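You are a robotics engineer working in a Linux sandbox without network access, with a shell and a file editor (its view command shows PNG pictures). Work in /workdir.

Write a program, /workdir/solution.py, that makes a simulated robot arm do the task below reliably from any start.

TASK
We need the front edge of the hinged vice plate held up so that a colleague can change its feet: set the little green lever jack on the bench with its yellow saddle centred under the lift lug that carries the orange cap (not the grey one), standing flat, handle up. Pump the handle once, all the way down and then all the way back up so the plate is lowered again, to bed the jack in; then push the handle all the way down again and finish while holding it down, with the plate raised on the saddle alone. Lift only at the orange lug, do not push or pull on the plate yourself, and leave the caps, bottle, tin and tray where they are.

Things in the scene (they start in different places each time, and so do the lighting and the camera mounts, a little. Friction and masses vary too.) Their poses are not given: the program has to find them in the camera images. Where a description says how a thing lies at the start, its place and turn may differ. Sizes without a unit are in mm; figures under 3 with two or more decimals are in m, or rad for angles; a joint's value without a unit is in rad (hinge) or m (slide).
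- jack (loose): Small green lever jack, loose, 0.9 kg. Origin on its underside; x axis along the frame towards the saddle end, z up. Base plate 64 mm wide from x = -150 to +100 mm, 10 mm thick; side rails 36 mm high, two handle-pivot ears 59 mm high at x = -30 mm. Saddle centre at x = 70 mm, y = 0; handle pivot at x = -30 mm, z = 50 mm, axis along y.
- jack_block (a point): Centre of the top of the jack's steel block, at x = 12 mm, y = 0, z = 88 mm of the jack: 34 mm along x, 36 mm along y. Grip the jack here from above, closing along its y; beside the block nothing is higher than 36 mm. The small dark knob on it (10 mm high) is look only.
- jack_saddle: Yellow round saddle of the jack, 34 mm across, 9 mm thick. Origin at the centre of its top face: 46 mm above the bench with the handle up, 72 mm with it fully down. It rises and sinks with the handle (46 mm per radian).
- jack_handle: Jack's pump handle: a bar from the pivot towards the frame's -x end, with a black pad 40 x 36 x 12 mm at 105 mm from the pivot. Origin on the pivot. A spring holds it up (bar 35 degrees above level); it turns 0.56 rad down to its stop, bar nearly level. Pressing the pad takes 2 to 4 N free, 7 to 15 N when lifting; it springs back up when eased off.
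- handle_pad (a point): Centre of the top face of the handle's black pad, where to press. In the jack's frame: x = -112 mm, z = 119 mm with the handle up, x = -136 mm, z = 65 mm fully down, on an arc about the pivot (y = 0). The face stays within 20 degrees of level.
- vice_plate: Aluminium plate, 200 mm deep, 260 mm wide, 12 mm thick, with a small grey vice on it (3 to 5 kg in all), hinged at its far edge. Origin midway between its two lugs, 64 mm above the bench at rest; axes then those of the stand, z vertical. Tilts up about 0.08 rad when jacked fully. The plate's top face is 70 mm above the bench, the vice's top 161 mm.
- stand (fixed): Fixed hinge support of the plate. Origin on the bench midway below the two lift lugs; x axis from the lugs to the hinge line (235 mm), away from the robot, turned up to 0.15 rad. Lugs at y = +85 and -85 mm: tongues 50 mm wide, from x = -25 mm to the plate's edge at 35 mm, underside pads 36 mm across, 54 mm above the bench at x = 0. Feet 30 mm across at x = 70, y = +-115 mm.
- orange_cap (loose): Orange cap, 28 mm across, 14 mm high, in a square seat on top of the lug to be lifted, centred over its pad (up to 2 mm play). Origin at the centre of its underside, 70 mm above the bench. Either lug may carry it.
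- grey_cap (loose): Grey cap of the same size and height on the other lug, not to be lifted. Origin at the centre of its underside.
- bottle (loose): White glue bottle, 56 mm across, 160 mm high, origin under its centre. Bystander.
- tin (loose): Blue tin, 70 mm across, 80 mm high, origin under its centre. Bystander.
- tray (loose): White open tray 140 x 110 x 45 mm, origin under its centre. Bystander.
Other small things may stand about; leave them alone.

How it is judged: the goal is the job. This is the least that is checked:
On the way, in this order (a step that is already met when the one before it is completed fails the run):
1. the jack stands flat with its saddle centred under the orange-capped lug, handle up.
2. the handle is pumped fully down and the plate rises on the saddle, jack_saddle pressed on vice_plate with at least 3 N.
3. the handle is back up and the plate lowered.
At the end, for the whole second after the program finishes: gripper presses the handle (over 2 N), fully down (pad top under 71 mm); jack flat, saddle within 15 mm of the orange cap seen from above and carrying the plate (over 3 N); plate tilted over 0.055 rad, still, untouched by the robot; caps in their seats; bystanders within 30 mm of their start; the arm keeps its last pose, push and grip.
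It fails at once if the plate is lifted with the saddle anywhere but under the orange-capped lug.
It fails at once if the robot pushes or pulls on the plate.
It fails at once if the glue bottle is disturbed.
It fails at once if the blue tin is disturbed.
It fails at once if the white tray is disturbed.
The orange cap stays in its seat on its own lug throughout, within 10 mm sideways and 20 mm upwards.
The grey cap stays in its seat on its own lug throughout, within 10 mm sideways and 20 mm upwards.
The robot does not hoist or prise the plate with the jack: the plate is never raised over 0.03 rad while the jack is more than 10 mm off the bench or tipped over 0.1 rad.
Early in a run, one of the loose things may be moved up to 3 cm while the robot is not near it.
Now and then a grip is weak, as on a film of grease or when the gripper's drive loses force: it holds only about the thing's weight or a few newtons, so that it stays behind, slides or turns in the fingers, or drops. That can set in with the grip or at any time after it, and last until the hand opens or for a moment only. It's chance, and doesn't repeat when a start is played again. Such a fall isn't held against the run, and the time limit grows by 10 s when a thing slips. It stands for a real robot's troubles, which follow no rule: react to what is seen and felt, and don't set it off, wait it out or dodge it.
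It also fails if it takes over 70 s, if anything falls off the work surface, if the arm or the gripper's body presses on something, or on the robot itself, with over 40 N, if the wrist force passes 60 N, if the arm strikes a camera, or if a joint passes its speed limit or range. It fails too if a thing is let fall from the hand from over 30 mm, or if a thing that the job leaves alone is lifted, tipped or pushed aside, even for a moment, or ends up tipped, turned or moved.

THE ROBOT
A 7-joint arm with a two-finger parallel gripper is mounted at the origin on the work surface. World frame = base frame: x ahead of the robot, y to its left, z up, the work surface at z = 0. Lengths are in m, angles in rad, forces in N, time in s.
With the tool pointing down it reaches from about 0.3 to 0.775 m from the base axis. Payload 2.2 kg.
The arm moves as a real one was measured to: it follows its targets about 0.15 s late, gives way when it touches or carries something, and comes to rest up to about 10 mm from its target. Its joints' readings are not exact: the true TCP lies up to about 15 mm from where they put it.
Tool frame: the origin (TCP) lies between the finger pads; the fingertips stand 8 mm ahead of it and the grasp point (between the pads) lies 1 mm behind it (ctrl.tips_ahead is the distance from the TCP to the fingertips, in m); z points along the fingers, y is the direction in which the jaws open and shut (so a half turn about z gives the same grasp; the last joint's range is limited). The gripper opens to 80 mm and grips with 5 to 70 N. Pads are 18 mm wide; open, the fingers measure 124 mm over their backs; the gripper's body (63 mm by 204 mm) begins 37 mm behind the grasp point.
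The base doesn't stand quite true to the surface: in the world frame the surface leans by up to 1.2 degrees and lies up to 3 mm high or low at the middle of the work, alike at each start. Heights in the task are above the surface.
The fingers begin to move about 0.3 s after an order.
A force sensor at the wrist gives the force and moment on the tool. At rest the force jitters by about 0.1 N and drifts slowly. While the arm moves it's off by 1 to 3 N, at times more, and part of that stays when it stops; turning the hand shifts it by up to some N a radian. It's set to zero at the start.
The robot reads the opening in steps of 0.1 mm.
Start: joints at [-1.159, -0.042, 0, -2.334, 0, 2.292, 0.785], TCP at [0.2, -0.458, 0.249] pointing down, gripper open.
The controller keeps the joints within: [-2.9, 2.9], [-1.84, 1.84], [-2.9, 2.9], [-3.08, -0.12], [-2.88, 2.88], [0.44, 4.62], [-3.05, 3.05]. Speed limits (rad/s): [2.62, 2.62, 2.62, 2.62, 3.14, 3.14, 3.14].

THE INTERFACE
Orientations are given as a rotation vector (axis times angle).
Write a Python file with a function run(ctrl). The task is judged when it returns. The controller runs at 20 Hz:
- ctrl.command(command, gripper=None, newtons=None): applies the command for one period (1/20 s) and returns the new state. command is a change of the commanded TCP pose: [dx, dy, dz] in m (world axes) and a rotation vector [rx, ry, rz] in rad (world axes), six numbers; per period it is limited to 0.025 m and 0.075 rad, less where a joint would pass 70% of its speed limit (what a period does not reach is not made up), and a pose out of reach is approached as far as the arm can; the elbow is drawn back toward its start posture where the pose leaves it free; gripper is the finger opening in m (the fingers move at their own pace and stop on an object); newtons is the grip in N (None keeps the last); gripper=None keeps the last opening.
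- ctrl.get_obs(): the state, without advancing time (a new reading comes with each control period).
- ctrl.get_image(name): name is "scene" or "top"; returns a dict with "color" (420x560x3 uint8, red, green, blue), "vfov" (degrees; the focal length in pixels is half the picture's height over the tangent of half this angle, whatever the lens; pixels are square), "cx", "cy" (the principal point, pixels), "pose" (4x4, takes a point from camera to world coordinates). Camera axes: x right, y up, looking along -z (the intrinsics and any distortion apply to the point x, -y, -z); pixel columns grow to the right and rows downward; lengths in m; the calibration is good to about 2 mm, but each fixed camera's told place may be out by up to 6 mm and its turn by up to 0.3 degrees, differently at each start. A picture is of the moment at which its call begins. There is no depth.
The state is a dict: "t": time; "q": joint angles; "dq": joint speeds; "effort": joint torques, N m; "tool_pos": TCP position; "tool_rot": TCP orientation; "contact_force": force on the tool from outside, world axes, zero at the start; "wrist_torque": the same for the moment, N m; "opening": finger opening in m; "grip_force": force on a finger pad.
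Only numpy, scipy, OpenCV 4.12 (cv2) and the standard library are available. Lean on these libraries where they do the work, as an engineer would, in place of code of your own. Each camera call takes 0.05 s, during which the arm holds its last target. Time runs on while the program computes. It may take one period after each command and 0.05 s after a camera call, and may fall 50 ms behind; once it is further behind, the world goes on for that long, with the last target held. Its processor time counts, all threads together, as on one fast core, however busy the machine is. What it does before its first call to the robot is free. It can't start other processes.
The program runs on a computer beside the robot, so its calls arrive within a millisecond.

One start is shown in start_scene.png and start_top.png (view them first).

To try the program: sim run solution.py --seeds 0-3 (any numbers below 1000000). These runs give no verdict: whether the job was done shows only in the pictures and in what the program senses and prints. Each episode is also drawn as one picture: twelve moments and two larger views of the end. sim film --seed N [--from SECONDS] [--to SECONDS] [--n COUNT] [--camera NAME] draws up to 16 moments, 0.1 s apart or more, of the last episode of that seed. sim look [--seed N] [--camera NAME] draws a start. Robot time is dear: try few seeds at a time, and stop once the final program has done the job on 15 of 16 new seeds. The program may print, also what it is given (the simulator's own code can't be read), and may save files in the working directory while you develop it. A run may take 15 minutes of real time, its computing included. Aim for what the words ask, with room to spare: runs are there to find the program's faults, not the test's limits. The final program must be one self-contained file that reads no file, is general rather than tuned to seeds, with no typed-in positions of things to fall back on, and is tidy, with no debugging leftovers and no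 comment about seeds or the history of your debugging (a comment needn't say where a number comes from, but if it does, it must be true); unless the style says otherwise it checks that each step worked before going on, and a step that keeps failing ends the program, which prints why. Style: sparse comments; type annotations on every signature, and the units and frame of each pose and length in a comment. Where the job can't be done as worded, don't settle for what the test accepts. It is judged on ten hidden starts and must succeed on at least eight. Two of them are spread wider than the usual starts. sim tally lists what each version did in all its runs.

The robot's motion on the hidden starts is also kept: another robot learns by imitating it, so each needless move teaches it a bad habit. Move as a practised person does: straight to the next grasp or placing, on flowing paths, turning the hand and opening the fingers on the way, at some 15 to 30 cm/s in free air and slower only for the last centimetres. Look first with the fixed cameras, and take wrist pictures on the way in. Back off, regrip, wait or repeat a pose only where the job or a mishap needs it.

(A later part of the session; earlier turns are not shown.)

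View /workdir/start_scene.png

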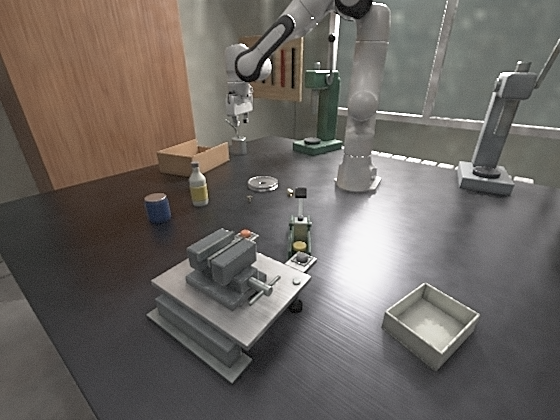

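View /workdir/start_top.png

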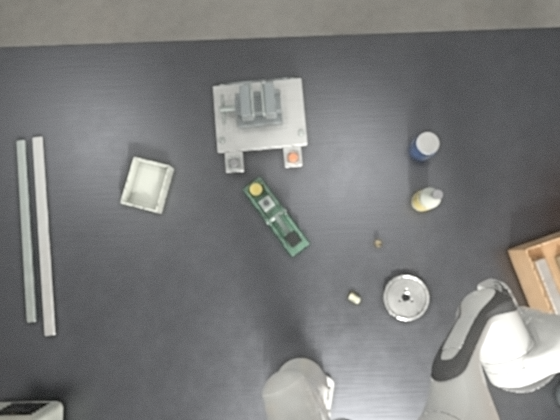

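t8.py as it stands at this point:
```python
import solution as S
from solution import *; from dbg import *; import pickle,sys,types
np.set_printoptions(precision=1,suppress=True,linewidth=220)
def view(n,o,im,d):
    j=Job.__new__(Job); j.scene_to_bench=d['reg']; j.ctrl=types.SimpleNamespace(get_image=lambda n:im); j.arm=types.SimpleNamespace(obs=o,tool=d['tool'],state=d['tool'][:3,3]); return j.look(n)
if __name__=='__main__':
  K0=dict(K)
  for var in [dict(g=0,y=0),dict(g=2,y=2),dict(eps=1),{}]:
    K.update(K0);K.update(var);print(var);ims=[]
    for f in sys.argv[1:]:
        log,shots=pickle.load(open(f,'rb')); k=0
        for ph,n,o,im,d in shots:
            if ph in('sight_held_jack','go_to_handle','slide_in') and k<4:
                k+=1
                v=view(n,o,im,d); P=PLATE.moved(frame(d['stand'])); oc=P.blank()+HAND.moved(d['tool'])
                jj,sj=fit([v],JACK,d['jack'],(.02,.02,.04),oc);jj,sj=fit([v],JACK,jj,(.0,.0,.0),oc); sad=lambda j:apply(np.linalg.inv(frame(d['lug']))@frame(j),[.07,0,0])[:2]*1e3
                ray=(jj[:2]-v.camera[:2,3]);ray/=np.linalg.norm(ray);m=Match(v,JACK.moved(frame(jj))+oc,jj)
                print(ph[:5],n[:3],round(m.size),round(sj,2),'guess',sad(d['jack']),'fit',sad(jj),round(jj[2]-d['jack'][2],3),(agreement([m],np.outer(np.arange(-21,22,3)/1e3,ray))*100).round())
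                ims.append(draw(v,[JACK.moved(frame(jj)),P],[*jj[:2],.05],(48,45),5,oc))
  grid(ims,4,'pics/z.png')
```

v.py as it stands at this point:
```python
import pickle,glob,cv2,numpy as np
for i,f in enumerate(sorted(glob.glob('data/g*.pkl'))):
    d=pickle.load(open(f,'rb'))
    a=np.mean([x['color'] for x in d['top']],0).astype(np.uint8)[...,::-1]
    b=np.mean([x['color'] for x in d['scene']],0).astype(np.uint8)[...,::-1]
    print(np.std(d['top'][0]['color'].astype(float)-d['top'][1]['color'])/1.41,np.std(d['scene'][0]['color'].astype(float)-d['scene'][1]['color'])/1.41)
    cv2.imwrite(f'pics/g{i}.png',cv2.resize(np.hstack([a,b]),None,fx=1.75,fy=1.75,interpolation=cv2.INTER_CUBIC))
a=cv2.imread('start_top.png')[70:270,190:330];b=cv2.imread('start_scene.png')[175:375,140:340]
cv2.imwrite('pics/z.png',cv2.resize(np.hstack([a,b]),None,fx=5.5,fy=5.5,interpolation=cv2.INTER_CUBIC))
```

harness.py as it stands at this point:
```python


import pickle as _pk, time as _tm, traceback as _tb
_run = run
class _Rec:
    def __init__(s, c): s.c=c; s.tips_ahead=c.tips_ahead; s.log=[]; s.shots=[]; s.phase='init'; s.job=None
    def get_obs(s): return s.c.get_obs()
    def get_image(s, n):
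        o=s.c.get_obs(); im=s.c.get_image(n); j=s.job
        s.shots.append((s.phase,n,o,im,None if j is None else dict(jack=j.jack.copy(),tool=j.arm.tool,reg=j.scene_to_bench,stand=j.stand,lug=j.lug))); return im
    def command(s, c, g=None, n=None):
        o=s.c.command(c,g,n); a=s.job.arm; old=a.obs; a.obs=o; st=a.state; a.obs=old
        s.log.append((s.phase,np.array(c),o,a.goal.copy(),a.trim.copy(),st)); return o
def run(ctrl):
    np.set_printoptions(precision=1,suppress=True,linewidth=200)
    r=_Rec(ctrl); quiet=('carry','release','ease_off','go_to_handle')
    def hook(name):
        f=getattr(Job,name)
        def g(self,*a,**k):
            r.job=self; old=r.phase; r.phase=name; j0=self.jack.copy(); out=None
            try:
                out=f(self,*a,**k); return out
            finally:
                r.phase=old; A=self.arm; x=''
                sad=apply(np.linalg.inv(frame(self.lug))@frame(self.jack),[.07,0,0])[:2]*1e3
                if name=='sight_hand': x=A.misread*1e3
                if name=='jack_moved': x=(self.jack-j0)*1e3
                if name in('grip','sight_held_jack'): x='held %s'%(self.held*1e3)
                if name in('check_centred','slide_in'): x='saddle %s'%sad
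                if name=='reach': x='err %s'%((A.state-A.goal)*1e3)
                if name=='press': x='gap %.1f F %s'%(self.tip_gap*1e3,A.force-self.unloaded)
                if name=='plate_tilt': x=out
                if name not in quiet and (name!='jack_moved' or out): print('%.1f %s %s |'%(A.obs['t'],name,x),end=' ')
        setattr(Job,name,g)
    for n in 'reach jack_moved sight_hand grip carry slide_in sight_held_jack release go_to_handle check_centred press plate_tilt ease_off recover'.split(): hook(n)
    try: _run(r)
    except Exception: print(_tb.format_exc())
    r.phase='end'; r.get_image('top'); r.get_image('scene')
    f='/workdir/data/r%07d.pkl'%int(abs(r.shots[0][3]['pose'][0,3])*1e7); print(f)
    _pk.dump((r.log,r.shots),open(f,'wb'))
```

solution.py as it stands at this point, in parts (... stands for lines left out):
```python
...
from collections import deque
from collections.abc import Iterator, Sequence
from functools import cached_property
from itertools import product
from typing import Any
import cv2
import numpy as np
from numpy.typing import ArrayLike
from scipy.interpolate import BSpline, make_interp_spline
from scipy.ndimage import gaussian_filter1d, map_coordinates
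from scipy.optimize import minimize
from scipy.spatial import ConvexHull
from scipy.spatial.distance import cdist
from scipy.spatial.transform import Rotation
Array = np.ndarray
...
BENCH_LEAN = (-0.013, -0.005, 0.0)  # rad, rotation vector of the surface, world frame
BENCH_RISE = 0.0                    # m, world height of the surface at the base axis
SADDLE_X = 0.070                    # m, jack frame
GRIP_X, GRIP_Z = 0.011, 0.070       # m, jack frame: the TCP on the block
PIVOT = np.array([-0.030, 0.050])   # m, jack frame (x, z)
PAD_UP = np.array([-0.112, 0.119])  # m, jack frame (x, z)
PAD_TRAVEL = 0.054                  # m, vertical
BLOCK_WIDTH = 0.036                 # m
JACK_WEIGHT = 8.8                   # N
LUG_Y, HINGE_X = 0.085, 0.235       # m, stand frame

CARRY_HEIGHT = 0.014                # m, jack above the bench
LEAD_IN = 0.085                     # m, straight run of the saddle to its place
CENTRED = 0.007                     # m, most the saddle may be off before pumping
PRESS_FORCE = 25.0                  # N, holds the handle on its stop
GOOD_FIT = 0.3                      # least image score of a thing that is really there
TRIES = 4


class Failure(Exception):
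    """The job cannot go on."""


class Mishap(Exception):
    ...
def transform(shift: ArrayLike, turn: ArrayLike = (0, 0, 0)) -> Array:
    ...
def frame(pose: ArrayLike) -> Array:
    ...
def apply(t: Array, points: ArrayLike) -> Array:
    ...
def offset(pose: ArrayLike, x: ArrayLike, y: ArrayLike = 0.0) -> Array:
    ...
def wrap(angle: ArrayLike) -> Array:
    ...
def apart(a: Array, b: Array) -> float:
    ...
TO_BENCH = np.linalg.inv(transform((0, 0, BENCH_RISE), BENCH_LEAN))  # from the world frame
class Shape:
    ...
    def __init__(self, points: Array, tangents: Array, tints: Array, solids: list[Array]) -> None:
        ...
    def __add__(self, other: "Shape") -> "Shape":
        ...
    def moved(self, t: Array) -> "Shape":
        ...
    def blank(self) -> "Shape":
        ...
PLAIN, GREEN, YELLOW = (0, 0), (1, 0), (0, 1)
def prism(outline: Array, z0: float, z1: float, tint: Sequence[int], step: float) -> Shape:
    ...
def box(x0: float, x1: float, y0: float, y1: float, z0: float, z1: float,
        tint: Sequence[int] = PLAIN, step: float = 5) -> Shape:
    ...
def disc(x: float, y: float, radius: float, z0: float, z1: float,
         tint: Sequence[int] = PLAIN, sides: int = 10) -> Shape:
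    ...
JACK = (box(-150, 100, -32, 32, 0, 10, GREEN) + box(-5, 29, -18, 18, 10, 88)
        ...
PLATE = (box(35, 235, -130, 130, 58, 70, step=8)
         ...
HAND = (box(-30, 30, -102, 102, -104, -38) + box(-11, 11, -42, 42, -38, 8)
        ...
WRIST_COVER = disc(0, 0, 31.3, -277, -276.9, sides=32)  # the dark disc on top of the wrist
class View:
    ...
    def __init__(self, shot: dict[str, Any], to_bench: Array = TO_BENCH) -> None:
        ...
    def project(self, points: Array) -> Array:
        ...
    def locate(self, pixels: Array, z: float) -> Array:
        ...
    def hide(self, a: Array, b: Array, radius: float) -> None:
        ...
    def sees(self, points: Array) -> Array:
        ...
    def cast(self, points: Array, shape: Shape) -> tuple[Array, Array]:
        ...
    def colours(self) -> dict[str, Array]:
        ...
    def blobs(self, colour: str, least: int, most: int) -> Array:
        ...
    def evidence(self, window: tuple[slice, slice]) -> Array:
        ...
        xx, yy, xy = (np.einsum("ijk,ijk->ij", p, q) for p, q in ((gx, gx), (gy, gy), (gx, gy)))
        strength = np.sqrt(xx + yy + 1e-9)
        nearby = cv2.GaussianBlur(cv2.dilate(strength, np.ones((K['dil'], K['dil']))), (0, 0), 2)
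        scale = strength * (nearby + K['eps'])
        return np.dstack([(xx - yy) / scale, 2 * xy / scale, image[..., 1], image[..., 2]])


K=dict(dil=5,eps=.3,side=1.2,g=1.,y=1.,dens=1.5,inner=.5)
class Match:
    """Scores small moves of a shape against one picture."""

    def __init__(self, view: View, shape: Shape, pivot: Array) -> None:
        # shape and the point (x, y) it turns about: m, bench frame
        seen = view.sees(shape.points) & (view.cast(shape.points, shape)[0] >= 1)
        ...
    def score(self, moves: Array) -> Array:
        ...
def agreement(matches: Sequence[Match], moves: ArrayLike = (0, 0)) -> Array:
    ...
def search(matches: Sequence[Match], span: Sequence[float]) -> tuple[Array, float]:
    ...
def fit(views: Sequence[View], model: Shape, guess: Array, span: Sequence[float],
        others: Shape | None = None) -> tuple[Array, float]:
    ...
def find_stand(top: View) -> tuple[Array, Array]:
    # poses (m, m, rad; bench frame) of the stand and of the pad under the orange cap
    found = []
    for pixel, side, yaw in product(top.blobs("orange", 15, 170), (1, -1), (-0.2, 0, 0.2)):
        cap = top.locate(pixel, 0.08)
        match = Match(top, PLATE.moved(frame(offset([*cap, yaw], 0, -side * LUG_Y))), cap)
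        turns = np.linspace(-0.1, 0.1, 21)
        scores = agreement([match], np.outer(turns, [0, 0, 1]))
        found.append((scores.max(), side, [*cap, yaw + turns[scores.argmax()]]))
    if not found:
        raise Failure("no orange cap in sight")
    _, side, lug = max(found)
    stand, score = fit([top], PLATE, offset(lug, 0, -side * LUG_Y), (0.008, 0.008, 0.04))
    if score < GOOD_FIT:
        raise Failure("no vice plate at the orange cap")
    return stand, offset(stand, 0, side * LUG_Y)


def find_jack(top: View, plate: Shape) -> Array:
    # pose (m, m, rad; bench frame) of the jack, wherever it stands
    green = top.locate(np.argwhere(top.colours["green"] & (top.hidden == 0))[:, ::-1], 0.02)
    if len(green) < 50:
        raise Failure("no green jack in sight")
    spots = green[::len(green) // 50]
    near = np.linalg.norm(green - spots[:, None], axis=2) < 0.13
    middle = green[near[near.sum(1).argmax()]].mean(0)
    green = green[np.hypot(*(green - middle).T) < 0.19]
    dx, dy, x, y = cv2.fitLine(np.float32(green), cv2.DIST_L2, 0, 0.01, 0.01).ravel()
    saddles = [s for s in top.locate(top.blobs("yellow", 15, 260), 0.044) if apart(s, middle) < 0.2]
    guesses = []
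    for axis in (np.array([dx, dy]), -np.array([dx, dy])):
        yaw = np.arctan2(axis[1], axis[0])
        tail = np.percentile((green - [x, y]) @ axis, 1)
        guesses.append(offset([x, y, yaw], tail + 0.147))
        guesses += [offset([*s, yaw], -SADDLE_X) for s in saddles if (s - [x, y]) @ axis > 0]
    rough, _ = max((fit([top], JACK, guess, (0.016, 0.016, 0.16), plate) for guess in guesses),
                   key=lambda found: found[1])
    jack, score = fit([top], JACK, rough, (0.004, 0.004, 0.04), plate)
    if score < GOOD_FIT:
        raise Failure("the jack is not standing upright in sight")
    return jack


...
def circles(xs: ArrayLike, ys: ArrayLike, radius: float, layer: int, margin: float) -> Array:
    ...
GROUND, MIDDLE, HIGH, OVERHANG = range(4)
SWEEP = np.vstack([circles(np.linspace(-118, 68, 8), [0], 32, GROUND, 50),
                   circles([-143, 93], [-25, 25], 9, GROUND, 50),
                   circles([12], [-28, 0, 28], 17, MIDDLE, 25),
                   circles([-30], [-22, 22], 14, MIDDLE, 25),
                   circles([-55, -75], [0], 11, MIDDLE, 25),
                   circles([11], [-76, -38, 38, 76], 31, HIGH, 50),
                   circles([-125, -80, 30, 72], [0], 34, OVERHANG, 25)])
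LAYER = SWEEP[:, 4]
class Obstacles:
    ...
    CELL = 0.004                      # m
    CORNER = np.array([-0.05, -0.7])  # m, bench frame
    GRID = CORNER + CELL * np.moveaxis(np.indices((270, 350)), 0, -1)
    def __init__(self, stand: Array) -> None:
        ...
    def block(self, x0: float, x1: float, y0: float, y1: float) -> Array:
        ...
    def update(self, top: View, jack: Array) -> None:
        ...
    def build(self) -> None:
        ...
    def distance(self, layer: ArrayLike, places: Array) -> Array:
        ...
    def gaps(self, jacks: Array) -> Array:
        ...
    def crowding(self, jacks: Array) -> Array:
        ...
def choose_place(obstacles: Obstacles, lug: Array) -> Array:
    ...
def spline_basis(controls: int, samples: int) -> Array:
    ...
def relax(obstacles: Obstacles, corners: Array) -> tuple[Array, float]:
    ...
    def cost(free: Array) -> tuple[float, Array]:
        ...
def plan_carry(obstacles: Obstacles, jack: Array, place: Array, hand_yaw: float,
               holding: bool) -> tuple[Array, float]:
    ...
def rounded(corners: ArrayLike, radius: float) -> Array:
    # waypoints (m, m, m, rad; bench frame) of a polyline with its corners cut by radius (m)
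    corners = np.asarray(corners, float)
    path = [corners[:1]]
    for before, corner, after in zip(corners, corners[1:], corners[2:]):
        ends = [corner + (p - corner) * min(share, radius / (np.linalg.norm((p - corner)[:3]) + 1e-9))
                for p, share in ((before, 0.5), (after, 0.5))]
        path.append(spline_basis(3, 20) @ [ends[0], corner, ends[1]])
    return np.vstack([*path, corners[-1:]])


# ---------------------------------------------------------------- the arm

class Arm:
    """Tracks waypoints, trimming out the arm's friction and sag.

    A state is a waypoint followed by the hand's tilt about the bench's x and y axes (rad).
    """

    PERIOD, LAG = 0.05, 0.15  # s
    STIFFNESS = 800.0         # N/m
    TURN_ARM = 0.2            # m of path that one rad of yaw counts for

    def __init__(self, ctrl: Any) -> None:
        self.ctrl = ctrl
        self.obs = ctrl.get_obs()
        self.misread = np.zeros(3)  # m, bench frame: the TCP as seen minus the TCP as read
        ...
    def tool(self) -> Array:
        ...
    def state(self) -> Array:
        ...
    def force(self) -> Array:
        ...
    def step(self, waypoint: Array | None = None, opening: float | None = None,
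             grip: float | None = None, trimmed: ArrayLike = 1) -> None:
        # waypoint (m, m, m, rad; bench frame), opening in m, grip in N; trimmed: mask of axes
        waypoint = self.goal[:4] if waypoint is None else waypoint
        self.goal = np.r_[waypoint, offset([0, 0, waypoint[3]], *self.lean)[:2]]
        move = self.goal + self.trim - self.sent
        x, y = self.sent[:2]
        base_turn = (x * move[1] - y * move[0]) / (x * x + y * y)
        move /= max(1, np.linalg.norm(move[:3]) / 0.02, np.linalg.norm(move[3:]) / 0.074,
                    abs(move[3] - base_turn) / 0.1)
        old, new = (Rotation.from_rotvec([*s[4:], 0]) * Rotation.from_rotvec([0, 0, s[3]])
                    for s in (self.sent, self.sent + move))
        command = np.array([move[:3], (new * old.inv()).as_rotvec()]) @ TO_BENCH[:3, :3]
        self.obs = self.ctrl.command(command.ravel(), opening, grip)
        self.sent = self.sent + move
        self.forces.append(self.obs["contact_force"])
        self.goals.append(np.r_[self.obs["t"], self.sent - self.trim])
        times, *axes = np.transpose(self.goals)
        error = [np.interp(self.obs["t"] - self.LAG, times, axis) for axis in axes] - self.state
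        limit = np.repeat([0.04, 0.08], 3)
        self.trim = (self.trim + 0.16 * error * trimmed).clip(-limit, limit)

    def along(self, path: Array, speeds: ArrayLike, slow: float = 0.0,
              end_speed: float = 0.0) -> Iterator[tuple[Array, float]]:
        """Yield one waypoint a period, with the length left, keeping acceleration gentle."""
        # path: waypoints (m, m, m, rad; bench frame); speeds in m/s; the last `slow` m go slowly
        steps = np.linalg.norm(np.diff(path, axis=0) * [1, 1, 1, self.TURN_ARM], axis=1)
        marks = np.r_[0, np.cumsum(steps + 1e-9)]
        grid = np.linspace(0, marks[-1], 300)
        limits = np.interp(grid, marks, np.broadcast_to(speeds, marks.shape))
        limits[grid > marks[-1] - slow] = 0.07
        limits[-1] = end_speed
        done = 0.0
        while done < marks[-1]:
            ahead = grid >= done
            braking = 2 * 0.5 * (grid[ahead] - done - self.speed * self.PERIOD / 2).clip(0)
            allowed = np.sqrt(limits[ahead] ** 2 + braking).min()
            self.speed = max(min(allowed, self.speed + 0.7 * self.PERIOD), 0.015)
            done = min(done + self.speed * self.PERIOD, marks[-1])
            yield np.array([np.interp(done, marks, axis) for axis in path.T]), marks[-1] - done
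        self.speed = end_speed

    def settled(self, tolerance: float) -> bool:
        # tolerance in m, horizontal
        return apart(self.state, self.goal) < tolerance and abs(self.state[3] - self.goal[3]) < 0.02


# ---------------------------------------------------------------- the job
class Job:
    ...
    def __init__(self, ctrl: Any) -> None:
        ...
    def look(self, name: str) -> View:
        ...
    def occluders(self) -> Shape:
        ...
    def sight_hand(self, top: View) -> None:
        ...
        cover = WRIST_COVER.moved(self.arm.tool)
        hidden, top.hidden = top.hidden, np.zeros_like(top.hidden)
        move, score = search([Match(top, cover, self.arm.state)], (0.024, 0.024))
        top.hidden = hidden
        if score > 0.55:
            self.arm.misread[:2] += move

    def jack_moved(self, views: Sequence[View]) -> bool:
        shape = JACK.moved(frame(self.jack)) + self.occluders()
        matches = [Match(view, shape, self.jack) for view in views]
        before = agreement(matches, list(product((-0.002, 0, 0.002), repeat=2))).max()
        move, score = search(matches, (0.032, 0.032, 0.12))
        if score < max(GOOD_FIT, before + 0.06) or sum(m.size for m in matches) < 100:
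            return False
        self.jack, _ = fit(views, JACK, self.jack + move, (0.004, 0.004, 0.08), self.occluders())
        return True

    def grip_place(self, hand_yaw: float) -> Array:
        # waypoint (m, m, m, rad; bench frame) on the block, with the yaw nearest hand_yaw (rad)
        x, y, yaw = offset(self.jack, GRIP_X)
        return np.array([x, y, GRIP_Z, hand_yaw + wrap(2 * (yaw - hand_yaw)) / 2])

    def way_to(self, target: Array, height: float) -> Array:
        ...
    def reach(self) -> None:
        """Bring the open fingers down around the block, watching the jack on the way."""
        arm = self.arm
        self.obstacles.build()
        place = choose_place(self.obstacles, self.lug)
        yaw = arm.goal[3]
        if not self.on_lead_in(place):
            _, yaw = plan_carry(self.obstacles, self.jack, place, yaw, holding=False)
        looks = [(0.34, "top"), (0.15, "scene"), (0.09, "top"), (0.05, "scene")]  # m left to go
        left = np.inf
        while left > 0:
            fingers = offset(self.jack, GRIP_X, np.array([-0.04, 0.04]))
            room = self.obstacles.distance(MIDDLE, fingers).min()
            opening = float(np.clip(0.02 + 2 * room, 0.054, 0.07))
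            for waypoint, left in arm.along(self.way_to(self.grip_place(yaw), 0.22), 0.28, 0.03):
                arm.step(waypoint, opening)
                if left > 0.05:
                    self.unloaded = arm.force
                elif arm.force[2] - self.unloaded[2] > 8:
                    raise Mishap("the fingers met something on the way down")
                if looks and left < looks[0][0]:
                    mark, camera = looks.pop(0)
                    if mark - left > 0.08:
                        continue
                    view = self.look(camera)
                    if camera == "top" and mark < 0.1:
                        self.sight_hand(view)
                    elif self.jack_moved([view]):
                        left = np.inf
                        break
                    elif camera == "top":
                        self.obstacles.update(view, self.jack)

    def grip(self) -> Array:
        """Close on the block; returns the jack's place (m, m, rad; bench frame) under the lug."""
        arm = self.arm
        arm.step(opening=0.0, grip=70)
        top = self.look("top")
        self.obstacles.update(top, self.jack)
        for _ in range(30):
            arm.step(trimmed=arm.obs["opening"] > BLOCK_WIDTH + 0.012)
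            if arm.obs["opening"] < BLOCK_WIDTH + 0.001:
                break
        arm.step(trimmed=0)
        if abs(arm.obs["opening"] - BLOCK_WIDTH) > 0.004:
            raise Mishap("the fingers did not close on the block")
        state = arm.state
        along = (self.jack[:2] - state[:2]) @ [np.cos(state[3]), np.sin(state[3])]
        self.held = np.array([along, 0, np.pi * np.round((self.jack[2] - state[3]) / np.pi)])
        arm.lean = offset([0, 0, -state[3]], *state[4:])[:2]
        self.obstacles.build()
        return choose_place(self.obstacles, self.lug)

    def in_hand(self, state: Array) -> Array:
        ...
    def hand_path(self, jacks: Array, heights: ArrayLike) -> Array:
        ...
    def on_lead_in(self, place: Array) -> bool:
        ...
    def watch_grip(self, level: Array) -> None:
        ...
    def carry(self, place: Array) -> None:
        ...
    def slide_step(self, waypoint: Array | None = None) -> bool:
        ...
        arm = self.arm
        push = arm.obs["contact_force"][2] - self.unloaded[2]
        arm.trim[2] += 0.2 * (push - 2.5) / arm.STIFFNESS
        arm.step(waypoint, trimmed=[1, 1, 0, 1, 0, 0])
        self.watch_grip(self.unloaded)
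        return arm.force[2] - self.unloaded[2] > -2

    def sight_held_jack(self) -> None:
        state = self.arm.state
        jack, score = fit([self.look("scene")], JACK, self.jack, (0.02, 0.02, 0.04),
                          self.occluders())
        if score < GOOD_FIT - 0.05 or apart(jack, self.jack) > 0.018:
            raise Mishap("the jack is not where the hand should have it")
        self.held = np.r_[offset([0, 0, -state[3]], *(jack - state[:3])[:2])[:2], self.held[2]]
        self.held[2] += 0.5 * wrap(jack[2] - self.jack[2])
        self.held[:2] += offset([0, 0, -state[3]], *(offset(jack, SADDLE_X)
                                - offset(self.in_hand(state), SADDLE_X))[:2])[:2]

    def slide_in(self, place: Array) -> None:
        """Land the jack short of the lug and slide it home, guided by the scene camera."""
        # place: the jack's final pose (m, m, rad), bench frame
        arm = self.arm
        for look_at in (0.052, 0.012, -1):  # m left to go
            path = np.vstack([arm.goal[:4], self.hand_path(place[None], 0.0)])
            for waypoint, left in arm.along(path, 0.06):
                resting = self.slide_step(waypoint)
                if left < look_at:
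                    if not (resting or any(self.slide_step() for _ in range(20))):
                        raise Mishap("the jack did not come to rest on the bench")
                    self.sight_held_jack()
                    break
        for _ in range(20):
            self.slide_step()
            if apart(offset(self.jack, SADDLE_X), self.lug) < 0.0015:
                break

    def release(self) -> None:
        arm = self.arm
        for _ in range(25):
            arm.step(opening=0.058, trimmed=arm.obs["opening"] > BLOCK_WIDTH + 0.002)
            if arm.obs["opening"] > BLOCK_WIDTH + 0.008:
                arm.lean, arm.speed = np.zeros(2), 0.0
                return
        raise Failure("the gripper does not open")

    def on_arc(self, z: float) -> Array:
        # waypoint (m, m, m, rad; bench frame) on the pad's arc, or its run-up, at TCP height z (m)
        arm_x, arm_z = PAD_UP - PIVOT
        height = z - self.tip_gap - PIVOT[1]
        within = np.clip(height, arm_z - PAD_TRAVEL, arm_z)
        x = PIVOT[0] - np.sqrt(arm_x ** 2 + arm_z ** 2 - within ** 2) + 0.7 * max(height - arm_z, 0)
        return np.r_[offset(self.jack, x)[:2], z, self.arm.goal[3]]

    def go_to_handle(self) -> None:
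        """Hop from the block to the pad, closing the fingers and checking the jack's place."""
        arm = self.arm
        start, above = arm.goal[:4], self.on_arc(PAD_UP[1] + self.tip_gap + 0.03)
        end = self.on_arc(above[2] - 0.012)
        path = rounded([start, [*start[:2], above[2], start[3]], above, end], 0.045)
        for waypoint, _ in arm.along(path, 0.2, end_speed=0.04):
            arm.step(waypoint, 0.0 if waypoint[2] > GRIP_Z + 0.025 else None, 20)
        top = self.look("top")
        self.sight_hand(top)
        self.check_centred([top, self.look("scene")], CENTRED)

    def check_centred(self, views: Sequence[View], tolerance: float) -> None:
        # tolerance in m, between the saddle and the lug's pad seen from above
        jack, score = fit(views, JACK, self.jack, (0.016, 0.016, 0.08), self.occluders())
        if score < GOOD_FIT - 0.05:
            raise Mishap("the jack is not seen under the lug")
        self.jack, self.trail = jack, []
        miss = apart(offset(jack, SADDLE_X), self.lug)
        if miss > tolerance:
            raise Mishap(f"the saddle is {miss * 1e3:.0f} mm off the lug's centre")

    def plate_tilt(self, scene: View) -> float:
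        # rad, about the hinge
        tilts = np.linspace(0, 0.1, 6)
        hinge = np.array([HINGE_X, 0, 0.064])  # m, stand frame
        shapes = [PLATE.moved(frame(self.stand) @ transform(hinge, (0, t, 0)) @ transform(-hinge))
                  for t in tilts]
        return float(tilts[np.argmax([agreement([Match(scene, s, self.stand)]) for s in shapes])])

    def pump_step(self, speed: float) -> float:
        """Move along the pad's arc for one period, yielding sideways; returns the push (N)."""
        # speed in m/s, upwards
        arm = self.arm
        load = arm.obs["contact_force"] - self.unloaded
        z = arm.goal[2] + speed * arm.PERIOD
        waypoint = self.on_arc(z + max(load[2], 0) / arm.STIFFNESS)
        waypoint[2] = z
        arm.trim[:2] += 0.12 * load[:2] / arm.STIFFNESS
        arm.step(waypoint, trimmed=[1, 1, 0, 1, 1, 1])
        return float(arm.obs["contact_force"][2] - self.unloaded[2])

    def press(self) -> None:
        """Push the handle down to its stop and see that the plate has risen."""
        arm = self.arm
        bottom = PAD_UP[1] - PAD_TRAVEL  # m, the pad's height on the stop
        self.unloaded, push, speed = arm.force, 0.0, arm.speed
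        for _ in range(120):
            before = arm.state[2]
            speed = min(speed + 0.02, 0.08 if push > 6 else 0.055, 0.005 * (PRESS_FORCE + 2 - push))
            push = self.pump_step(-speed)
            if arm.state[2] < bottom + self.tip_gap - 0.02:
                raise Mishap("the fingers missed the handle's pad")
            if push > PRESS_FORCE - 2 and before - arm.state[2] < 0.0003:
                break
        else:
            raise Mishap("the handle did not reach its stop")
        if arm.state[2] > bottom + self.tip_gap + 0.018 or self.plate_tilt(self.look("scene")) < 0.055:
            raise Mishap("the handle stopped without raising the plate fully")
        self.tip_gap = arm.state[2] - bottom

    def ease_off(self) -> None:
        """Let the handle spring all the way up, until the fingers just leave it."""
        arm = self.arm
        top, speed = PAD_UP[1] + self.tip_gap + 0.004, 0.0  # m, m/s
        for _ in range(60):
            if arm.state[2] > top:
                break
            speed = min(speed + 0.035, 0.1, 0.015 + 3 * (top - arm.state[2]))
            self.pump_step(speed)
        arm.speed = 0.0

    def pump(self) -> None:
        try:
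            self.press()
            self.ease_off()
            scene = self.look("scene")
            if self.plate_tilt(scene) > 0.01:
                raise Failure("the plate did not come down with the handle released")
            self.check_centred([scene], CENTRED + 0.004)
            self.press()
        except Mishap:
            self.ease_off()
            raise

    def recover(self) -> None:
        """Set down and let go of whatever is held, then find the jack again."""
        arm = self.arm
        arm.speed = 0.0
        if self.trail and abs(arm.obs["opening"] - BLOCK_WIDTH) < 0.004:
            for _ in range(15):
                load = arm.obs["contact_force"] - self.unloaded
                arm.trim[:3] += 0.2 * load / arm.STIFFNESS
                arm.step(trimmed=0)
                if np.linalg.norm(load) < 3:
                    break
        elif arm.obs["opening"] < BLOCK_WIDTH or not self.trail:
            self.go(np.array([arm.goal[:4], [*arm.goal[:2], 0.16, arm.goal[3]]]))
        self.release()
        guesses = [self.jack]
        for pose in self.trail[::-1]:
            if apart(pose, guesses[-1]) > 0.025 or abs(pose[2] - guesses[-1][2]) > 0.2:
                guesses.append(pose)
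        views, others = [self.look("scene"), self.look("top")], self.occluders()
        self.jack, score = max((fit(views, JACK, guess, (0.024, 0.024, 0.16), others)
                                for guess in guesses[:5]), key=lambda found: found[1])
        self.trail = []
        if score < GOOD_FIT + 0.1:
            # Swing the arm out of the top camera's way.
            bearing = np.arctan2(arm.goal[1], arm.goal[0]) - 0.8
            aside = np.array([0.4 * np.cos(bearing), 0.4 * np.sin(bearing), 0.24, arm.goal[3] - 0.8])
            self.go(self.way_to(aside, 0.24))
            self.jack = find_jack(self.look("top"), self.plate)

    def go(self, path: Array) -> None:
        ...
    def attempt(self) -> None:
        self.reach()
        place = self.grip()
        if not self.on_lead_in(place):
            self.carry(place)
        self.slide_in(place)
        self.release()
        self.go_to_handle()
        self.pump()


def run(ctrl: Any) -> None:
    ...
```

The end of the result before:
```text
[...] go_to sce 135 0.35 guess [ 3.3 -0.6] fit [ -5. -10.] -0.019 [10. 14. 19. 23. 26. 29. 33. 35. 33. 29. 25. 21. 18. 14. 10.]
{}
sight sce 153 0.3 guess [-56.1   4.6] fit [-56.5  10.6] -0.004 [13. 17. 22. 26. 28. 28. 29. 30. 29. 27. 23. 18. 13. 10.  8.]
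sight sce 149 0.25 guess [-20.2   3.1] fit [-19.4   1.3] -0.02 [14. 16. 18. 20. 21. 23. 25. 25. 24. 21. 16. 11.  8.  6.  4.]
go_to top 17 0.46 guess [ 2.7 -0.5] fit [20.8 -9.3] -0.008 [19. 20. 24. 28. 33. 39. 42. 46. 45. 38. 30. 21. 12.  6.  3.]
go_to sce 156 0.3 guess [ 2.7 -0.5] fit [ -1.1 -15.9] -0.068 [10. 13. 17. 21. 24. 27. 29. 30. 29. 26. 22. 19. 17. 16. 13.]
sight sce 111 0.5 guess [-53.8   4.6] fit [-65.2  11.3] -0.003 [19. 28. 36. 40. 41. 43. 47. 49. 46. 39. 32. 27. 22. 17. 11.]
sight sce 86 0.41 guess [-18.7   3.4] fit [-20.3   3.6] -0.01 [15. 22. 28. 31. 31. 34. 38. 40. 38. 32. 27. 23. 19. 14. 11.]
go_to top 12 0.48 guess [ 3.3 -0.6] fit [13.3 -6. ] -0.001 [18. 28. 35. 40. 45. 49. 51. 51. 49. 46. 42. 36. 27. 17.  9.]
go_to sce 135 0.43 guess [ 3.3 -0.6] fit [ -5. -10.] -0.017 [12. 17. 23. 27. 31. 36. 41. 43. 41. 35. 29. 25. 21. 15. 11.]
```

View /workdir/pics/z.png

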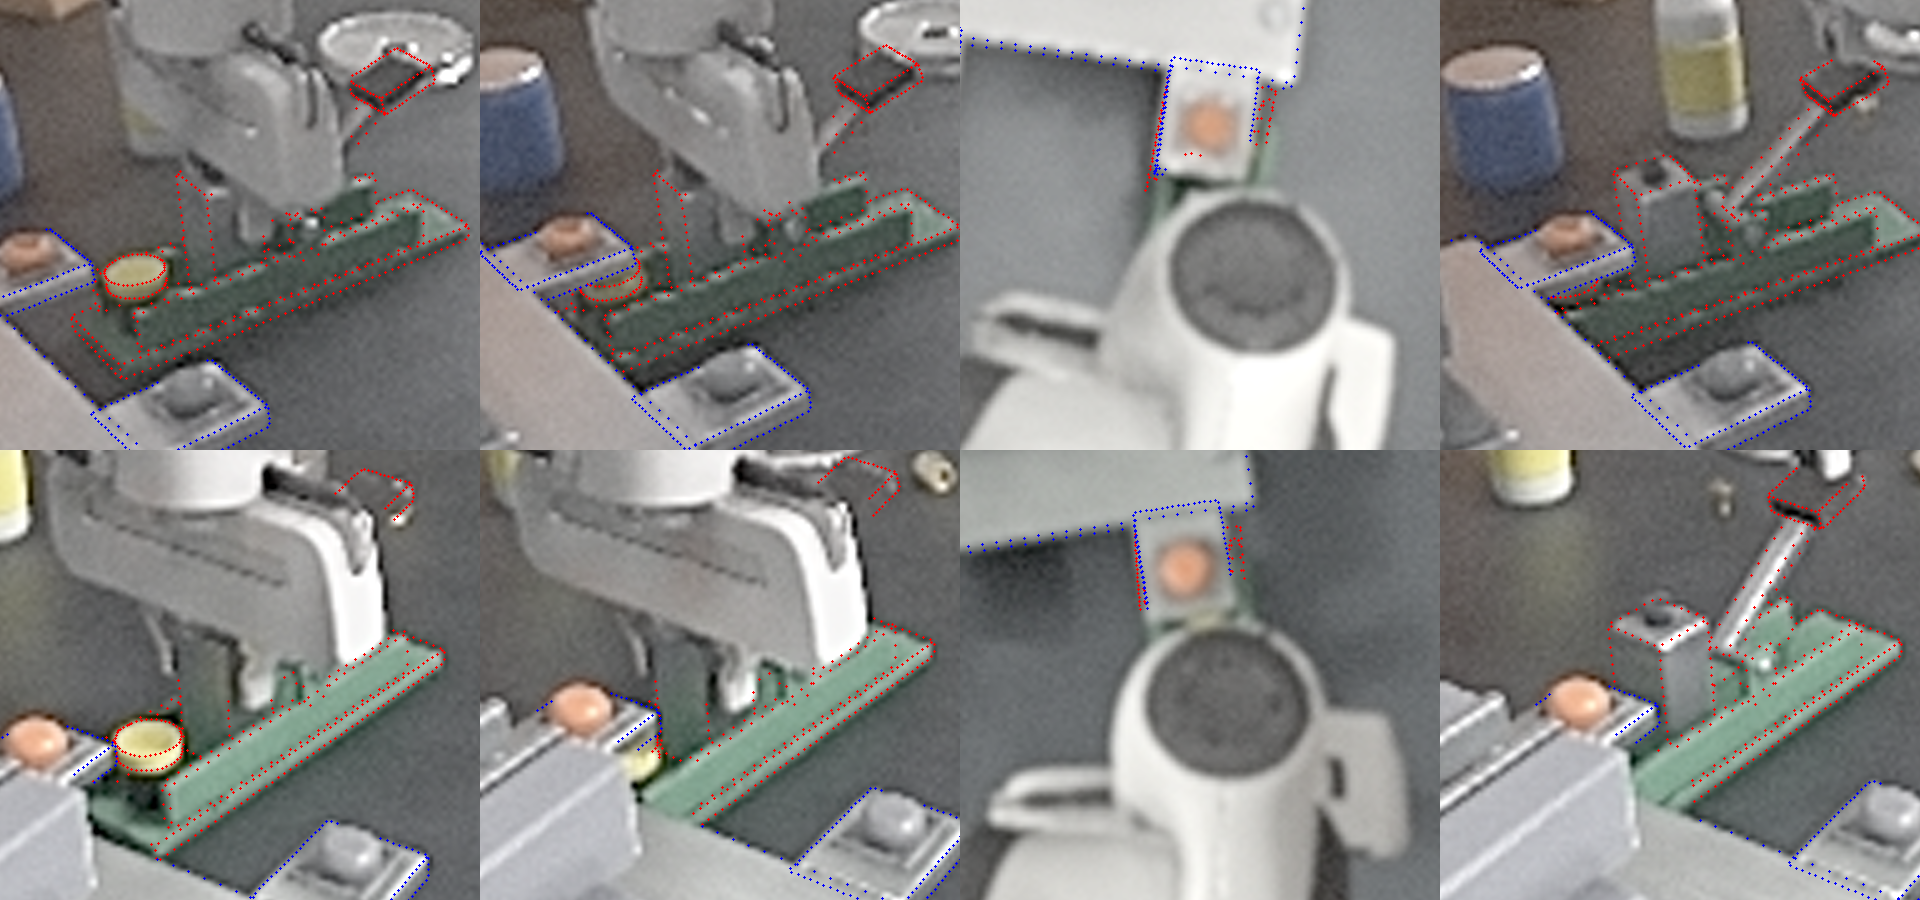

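```bash
cd /workdir; sed -i 's/g=1.,y=1.,dens/g=.5,y=1.5,dens/' solution.py; cat > t9.py <<'E'
from t8 import *
import glob
DOWN=(box(-150, 100, -32, 32, 0, 10, GREEN) + box(-5, 29, -18, 18, 10, 88,step=2)+disc(12,0,6,88,98,sides=20)+ box(-115, 85, -29, -24, 10, 36, GREEN, 8) + box(-115, 85, 24, 29, 10, 36, GREEN, 8)+ box(-41, -19, -29, -24, 30, 59, GREEN, 8) + box(-41, -19, 24, 29, 30, 59, GREEN, 8))
def init(shots):
    q=[shots[0][3],shots[1][3]]
    return Job(types.SimpleNamespace(get_image=lambda n:q[n=='scene'],get_obs=lambda:shots[0][2],tips_ahead=.008))
if __name__=='__main__':
  ims=[]
  for f in sys.argv[1:]:
    log,shots=pickle.load(open(f,'rb')); J=init(shots); sad=lambda j:apply(np.linalg.inv(frame(J.lug))@frame(j),[.07,0,0])[:2]*1e3
    P=PLATE.moved(frame(J.stand)); v0=View(shots[1][3],J.scene_to_bench); t0=View(shots[0][3])
    a,sa=fit([v0],JACK,J.jack,(0,0,0),J.plate);b,sb=fit([v0],PLATE,J.stand,(0,0,0))
    print(f[5:-4],'top scores %.2f %.2f'%(fit([t0],JACK,J.jack,(0,0,0),J.plate)[1],fit([t0],PLATE,J.stand,(0,0,0))[1]),'scene %.2f %.2f'%(sa,sb),(a-J.jack)*1e3,(b-J.stand)*1e3,'dz %.1f'%((J.scene_to_bench@np.linalg.inv(TO_BENCH))[2,3]*1e3),end=' ')
    c=[s for s in shots if s[1]=='scene' and s[0] in('init','go_to_handle','check_centred') and s[4]]
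    if not c: print(); continue
    ph,n,o,im,d=c[-1]; d['reg']=J.scene_to_bench
    v=view(n,o,im,d); oc=J.plate+HAND.moved(d['tool']); js,s=fit([v],JACK,d['jack'],(.02,.02,.08),oc);js,s=fit([v],JACK,js,(0,0,0),oc)
    ph,n,o,im,d=shots[-2]; v=view(n,o,im,d); h=np.array([.235,0,.064]); PT=PLATE.moved(frame(J.stand)@transform(h,(0,.077,0))@transform(-h))
    big=box(-31,60,-31,31,58,90).moved(frame(J.lug)).blank()+box(28,90,-130,130,58,90).moved(frame(J.stand)).blank()
    jt,st=fit([v],DOWN,js,(.008,.008,0),big)
    m,_=search([Match(v,DOWN.moved(frame(js))+big,js)],(.008,.008))
    print('| scene',sad(js),round(s,2),'top',sad(js+[*m,0]))
    vs=View(shots[-1][3],J.scene_to_bench)
    ims.append(cv2.putText(np.hstack([draw(v,[DOWN.moved(frame(js)),PT],[*offset(js,.04)[:2],.05],(18,26),6),draw(vs,[],[*offset(js,-.01)[:2],.06],(46,52),3)]),f[5:-4],(5,15),0,.5,(0,0,255),2))
  grid(ims,min(4,len(ims)),'pics/z.png')
E
OPENBLAS_NUM_THREADS=1 python3 t9.py data/r3615118.pkl data/r3427336.pkl; python3 -c "
import cv2;cv2.imwrite('pics/z.png',cv2.resize(cv2.imread('pics/z.png'),None,fx=1.8,fy=1.8))"
```

View /workdir/pics/z.png

```text
r3615118 top scores 0.51 0.59 scene 0.39 0.53 [ -0.8  -0.4 -15.7] [ 0.3  0.4 -2.7] dz -5.0 | scene [ -1.5 -16. ] 0.26 top [ -2.4 -15.7]
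r3427336 top scores 0.53 0.61 scene 0.44 0.46 [ 0.3  0.3 13.6] [ 0.  -0.1 -1.1] dz 3.4 | scene [-5.5  0.6] 0.37 top [-7.4  2.7]
```

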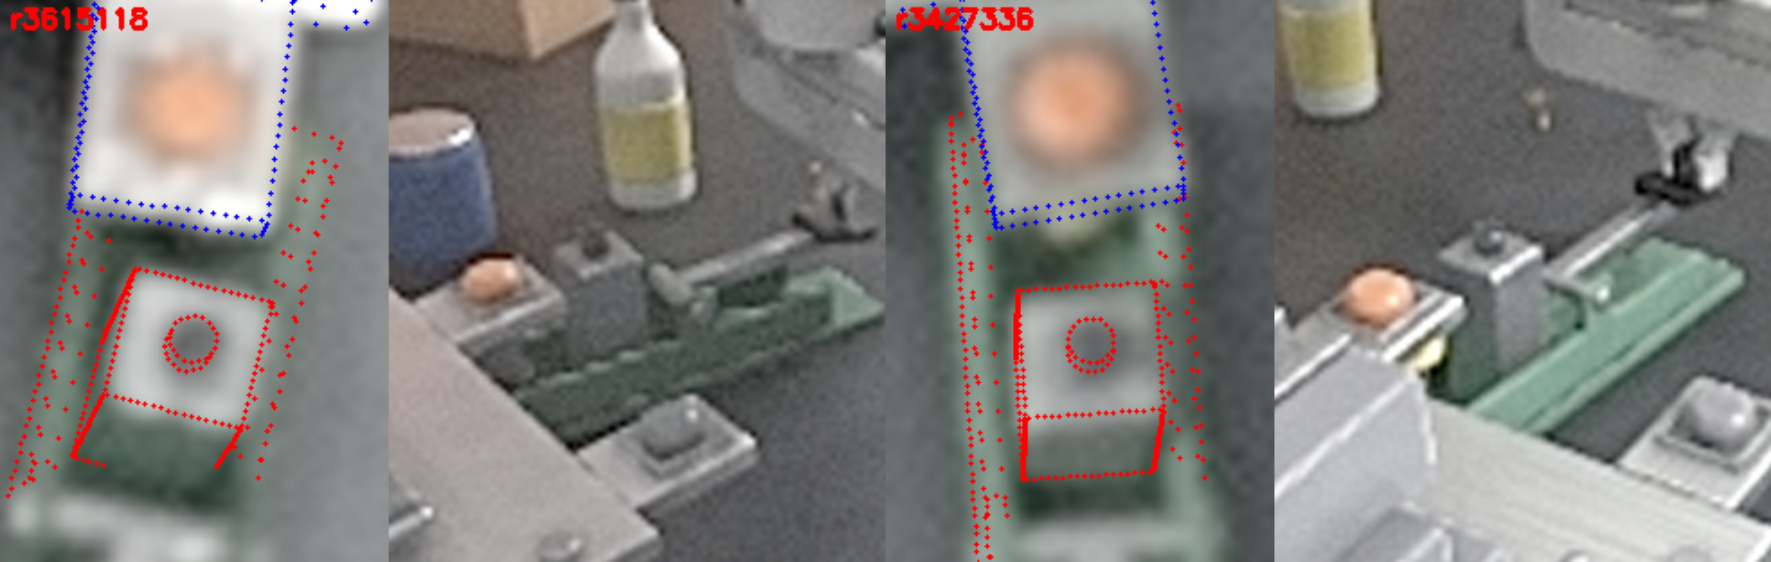

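```bash
cd /workdir; cat > ed.py <<'E'
s=open('/workdir/solution.py').read()
def rep(a,b):
    global s
    assert a in s,a
    s=s.replace(a,b)
def between(a,b,new):
    global s
    i=s.index(a); j=s.index(b,i); s=s[:i]+new+s[j:]
def save(): open('/workdir/solution.py','w').write(s)
E
python3 - <<'E'
from ed import *
rep("GOOD_FIT = 0.3                      # least image score of a thing that is really there\n","GOOD_FIT, FAIR_FIT = 0.25, 0.14     # image scores of a thing found afresh, or where expected\n")
rep("    PERIOD, LAG = 0.05, 0.15  # s\n    STIFFNESS = 800.0         # N/m\n    TURN_ARM = 0.2            #","    PERIOD = 0.05      # s\n    LAGS = (0.19, 0.14, 0.16, 0.16, 0.15, 0.15)  # s, for each axis of the state\n    STIFFNESS = 800.0  # N/m\n    TURN_ARM = 0.2     #")
rep('''        error = [np.interp(self.obs["t"] - self.LAG, times, axis) for axis in axes] - self.state
''','''        due = [np.interp(self.obs["t"] - lag, times, axis) for lag, axis in zip(self.LAGS, axes)]
''')
rep("0.16 * error * trimmed","0.16 * (due - self.state) * trimmed")
rep('''        limits[grid > marks[-1] - slow] = 0.07
''','''        smooth = gaussian_filter1d([np.gradient(np.interp(grid, marks, axis), grid)
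                                    for axis in path.T[:3]], 4)
        bend = np.linalg.norm(np.gradient(smooth, grid, axis=1), axis=0)  # 1/m
        limits = np.minimum(limits, np.sqrt(1.0 / bend.clip(1, 400)))
        limits[grid > marks[-1] - slow] = 0.07
''')
between("    def jack_moved(","    def grip_place(",'''    def sight_jack(self, views: Sequence[View], guess: Array,
                   span: Sequence[float]) -> tuple[Array, float]:
        # the jack's pose (m, m, rad; bench frame) within about +-span of the guess, and its score
        others = self.occluders()
        rough, _ = fit(views, JACK, guess, span, others)
        return fit(views, JACK, rough, (0, 0, 0.04), others)

    def jack_moved(self, view: View) -> bool:
        match = Match(view, JACK.moved(frame(self.jack)) + self.occluders(), self.jack)
        before = agreement([match], list(product((-0.002, 0, 0.002), repeat=2))).max()
        move, score = search([match], (0.032, 0.032, 0.04))
        if score < max(FAIR_FIT, 1.2 * before) or match.size < 50:
            return False
        self.jack, _ = fit([view], JACK, self.jack + move, (0.004, 0.004, 0.12), self.occluders())
        return True

''')
rep("self.jack_moved([view])","self.jack_moved(view)")
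between("    def sight_held_jack(","    def release(",'''    def sight_held_jack(self) -> None:
        hand = self.arm.state[[0, 1, 3]]
        self.jack, score = self.sight_jack([self.look("scene")], self.jack, (0.02, 0.02, 0.04))
        x, y, _ = offset([0, 0, -hand[2]], *(self.jack - hand)[:2])
        self.held = np.array([x, y, self.jack[2] - hand[2]])
        forward = -x * np.cos(self.held[2]) - GRIP_X  # m, of the fingers on the block
        if score < FAIR_FIT or abs(y) > 0.016 or not -0.022 < forward < 0.015:
            raise Mishap("the jack is not where the hand should have it")

    def miss(self, jack: Array) -> Array:
        # (x, y) in m from the saddle to the lug's pad, for a jack pose (m, m, rad); bench frame
        return (self.lug - offset(jack, SADDLE_X))[:2]

    def slide_home(self, short: float) -> None:
        # short: m before the lug's centre at which to break off
        arm = self.arm
        path = arm.goal[:4] + np.outer(np.linspace(0, 1, 20),
                                       [*self.miss(self.in_hand(arm.goal)), 0, 0])
        to_go = np.linalg.norm(path - path[-1], axis=1)
        for waypoint, left in arm.along(path, (0.015 + 3 * to_go).clip(0, 0.065)):
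            self.slide_step(waypoint)
            if left < short:
                return

    def slide_in(self) -> None:
        """Land the jack short of the lug and slide it home, guided by the scene camera."""
        self.slide_home(0.056)
        if not any(self.slide_step() for _ in range(25)):
            raise Mishap("the jack did not come to rest on the bench")
        self.sight_held_jack()
        for _ in range(3):
            self.slide_home(0.0)
            for _ in range(14):
                self.slide_step()
                if np.linalg.norm(self.miss(self.jack)) < 0.002:
                    break
            self.sight_held_jack()
            if np.linalg.norm(self.miss(self.jack)) < 0.004:
                break

    def realign_hand(self) -> None:
        """The fingers centre the block, so a sideways offset seen is an error of the readings."""
        arm = self.arm
        along = self.held[0] + GRIP_X * np.cos(self.held[2])
        arm.rebase(offset([0, 0, arm.goal[3]], 0.4 * along, self.held[1])[:2])

''')
between("    def settled(","\n\n# ------",'''    def rebase(self, shift: Array) -> None:
        # shift: (x, y) in m, bench frame, by which the hand is found to be off; it does not move
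        self.misread[:2] += shift
        for state in (self.goal, self.sent, *(past[1:] for past in self.goals)):
            state[:2] += shift
''')
rep('''        self.slide_in(place)
''','''        self.slide_in()
        self.realign_hand()
''')
between('''        top = self.look("top")
        self.sight_hand(top)''',"    def plate_tilt(",'''        self.unloaded = arm.force

    def check_centred(self, scene: View, tolerance: float) -> None:
        # tolerance in m, between the saddle and the lug's pad seen from above
        jack, score = self.sight_jack([scene], self.jack, (0.02, 0.02, 0.04))
        self.trail = []
        if score < FAIR_FIT:
            raise Mishap("the jack is not seen under the lug")
        self.jack, miss = jack, np.linalg.norm(self.miss(jack))
        if miss > tolerance:
            raise Mishap(f"the saddle is {miss * 1e3:.0f} mm off the lug's centre")

''')
rep("closing the fingers and checking the jack's place","closing the fingers on the way")
rep('''    def pump(self) -> None:
''','''    def pump(self) -> None:
        self.check_centred(self.look("scene"), CENTRED)
''')
rep("self.check_centred([scene], CENTRED + 0.004)","self.check_centred(scene, CENTRED + 0.003)")
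rep("waypoint = self.on_arc(z + max(load[2], 0) / arm.STIFFNESS)","waypoint = self.on_arc(max(z, arm.state[2] + min(speed, 0) * arm.LAGS[2]))")
between("        self.unloaded, push, speed =","            if arm.state[2] < bottom + self.tip_gap - 0.02",'''        push, speed = 0.0, arm.speed
        for _ in range(120):
            before = arm.state[2]
            speed = min(speed + 0.02, 0.08 if push > 6 else 0.055, 0.005 * (PRESS_FORCE + 2 - push),
                        0.035 + 2.5 * max(before - bottom - self.tip_gap - 0.006, 0))
            push = self.pump_step(-speed)
''')
rep("if push > PRESS_FORCE - 2 and before - arm.state[2] < 0.0003:","if arm.force[2] - self.unloaded[2] > PRESS_FORCE - 2 and before - arm.state[2] < 3e-4:")
rep('''        views, others = [self.look("scene"), self.look("top")], self.occluders()
        self.jack, score = max((fit(views, JACK, guess, (0.024, 0.024, 0.16), others)
''','''        views = [self.look("scene")]
        self.jack, score = max((self.sight_jack(views, guess, (0.024, 0.024, 0.16))
''')
rep("score < GOOD_FIT + 0.1","score < GOOD_FIT")
rep("self.tip_gap + 0.004, 0.0","self.tip_gap + 0.005, 0.0")
save()
E
python3 - <<'E'
s=open('/workdir/harness.py').read()
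s=s.replace("if name=='plate_tilt': x=out","if name=='plate_tilt': x=out\n                if name=='sight_jack' and out: x='%.2f'%out[1]\n                if name=='grip': x='hand %s'%(A.state[:4]*1e3)\n                if name=='sight_held_jack': x+=' z %.1f'%(A.state[2]*1e3)").replace("ease_off recover'","ease_off recover sight_jack'").replace("print('%.1f %s %s |'%(A.obs['t'],name,x),end=' ')","print(x if name in('sight_jack','plate_tilt') else '%.1f %s %s |'%(A.obs['t'],name[:10],x),end=' ')")
open('/workdir/harness.py','w').write(s)
E
cat solution.py harness.py > trial.py; sim run trial.py --seeds 2-6
```

```text
seed 2: ran (17.68 s, 0.28 s of it while the program computed)
  peaks (forces smoothed over 0.04 s; joint_speed as a share of its limit): {'wrist_N': 25.37, 'joint_speed': 0.34}
  printed:
    2.4 jack_moved [14.9 10.2 -0.1] | 3.5 sight_hand [ 5.9 -0.4  0. ] | 4.5 reach err [ -0.7  -1.2   6.1   3.7 -10.4  -7.9] | 5.2 grip hand [ 616.3  125.    70.  -197.4] | 0.29 7.5 sight_held held [-12.6  -2.5  32.2] z 66.1 | 0.25 8.8 sight_held held [-13.9   2.5  62.1] z 66.9 | 0.26 9.8 sight_held held [-12.9   1.7  22.9] z 67.0 | 9.8 slide_in saddle [ 1.2 -3.7] | 0.24 11.5 check_cent saddle [-1.5 -4.4] | 0.08 13.4 press gap 9.7 F [-6.  -0.7 25.4] | 0.0 0.22 14.6 check_cent saddle [-2.8 -7.3] | 0.08 16.2 press gap 9.8 F [-6.3 -0.2 24.8] | Done: the handle is held down and the plate is up on the saddle.
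    /workdir/data/r3538770.pkl
seed 3: ran (17.12 s, 0.23 s of it while the program computed)
  peaks (forces smoothed over 0.04 s; joint_speed as a share of its limit): {'wrist_N': 26.3, 'joint_speed': 0.35}
  printed:
    2.5 jack_moved [ 20.9  -8.4 -13.5] | 3.5 sight_hand [ 2.1 -2.2  0. ] | 4.5 reach err [  1.   -1.    5.4  12.5 -10.5  -5.5] | 5.2 grip hand [628.9  88.6  68.5 374.5] | 0.36 7.0 sight_held held [-10.3   1.5  42.8] z 66.3 | 0.27 8.2 sight_held held [-12.3   0.2  28.4] z 67.8 | 0.26 9.0 sight_held held [-13.2  -0.2  28. ] z 68.0 | 9.0 slide_in saddle [-0.2 -2. ] | 0.30 10.7 check_cent saddle [ 3.3 -0.3] | 0.08 12.6 press gap 12.1 F [-3.4  0.5 25.4] | 0.0 0.30 13.9 check_cent saddle [ 3.3 -0.4] | 0.08 15.7 press gap 10.9 F [-5.8  1.3 25.3] | Done: the handle is held down and the plate is up on the saddle.
    /workdir/data/r3679783.pkl
seed 4: ran (17.98 s, 0.33 s of it while the program computed)
  peaks (forces smoothed over 0.04 s; joint_speed as a share of its limit): {'wrist_N': 28.78, 'joint_speed': 0.46}
  printed:
    3.0 jack_moved [18.3 -8.4 -0.6] | 3.3 sight_hand [-1.3  1.3  0. ] | 4.3 reach err [ 1.9  0.1  6.5 -1.  -5.6 -1.2] | 5.1 grip hand [ 485.3  132.9   67.6 -192.6] | 0.33 8.5 sight_held held [  25.2    0.8 3156.9] z 67.8 | 0.22 10.0 sight_held held [  23.9   -0.8 3132. ] z 69.1 | 10.0 slide_in saddle [-0.5 -0.6] | 0.24 11.8 check_cent saddle [1.3 0.8] | 0.08 13.6 press gap 11.2 F [-5.3  0.3 25.5] | 0.0 0.25 14.8 check_cent saddle [1.1 1.1] | 0.08 16.5 press gap 10.0 F [-7.1  0.1 24.4] | Done: the handle is held down and the plate is up on the saddle.
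    /workdir/data/r3452615.pkl
seed 5: ran (15.93 s, 0.18 s of it while the program computed)
  peaks (forces smoothed over 0.04 s; joint_speed as a share of its limit): {'wrist_N': 28.02, 'joint_speed': 0.43}
  printed:
    2.9 sight_hand [ 0.3 -1.2  0. ] | 3.9 reach err [ 2.3  0.4  8.1  0.2 -6.6 -0.9] | 4.6 grip hand [  486.7    78.5    67.9 -1387.6] | 0.39 6.7 sight_held held [-16.1   3.5  -3.4] z 69.4 | 0.32 8.0 sight_held held [-16.1   1.3  -6.1] z 70.9 | 8.0 slide_in saddle [-1.6 -2.3] | 0.35 9.8 check_cent saddle [ 0.4 -1.5] | 0.08 11.6 press gap 11.1 F [-4.7 -0.3 23.3] | 0.0 0.35 12.8 check_cent saddle [ 0.4 -1.7] | 0.08 14.5 press gap 10.1 F [-8.3 -1.7 25.5] | Done: the handle is held down and the plate is up on the saddle.
    /workdir/data/r3546845.pkl
seed 6: ran (18.66 s, 0.41 s of it while the program computed)
  peaks (forces smoothed over 0.04 s; joint_speed as a share of its limit): {'wrist_N': 28.49, 'joint_speed': 0.38}
  printed:
    3.6 jack_moved [23.8 -2.5  1. ] | 4.6 sight_hand [-1.1  0.1  0. ] | 5.6 reach err [ 1.2  0.9  5.1  2.1 -1.6 -0.4] | 6.4 grip hand [ 478.4  206.9   68.4 2524.9] | 0.28 9.3 sight_held held [-23.3  -2.6  34.7] z 70.7 | 0.16 10.7 sight_held held [-21.6   0.9  23.2] z 70.7 | 10.7 slide_in saddle [-0.5  3.2] | 0.22 12.5 check_cent saddle [0.8 3.3] | 0.08 14.3 press gap 12.6 F [-5.3 -0.6 23.9] | 0.0 0.22 15.5 check_cent saddle [0.5 3.2] | 0.08 17.2 press gap 11.2 F [-8.8 -0.7 26.1] | Done: the handle is held down and the plate is up on the saddle.
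    /workdir/data/r3815113.pkl
seed 2 drawn, picture: /workdir/pics/film_10_2.png
seed 3 drawn, picture: /workdir/pics/film_10_3.png
seed 4 drawn, picture: /workdir/pics/film_10_4.png
seed 5 drawn, picture: /workdir/pics/film_10_5.png
seed 6 drawn, picture: /workdir/pics/film_10_6.png
5 run
```

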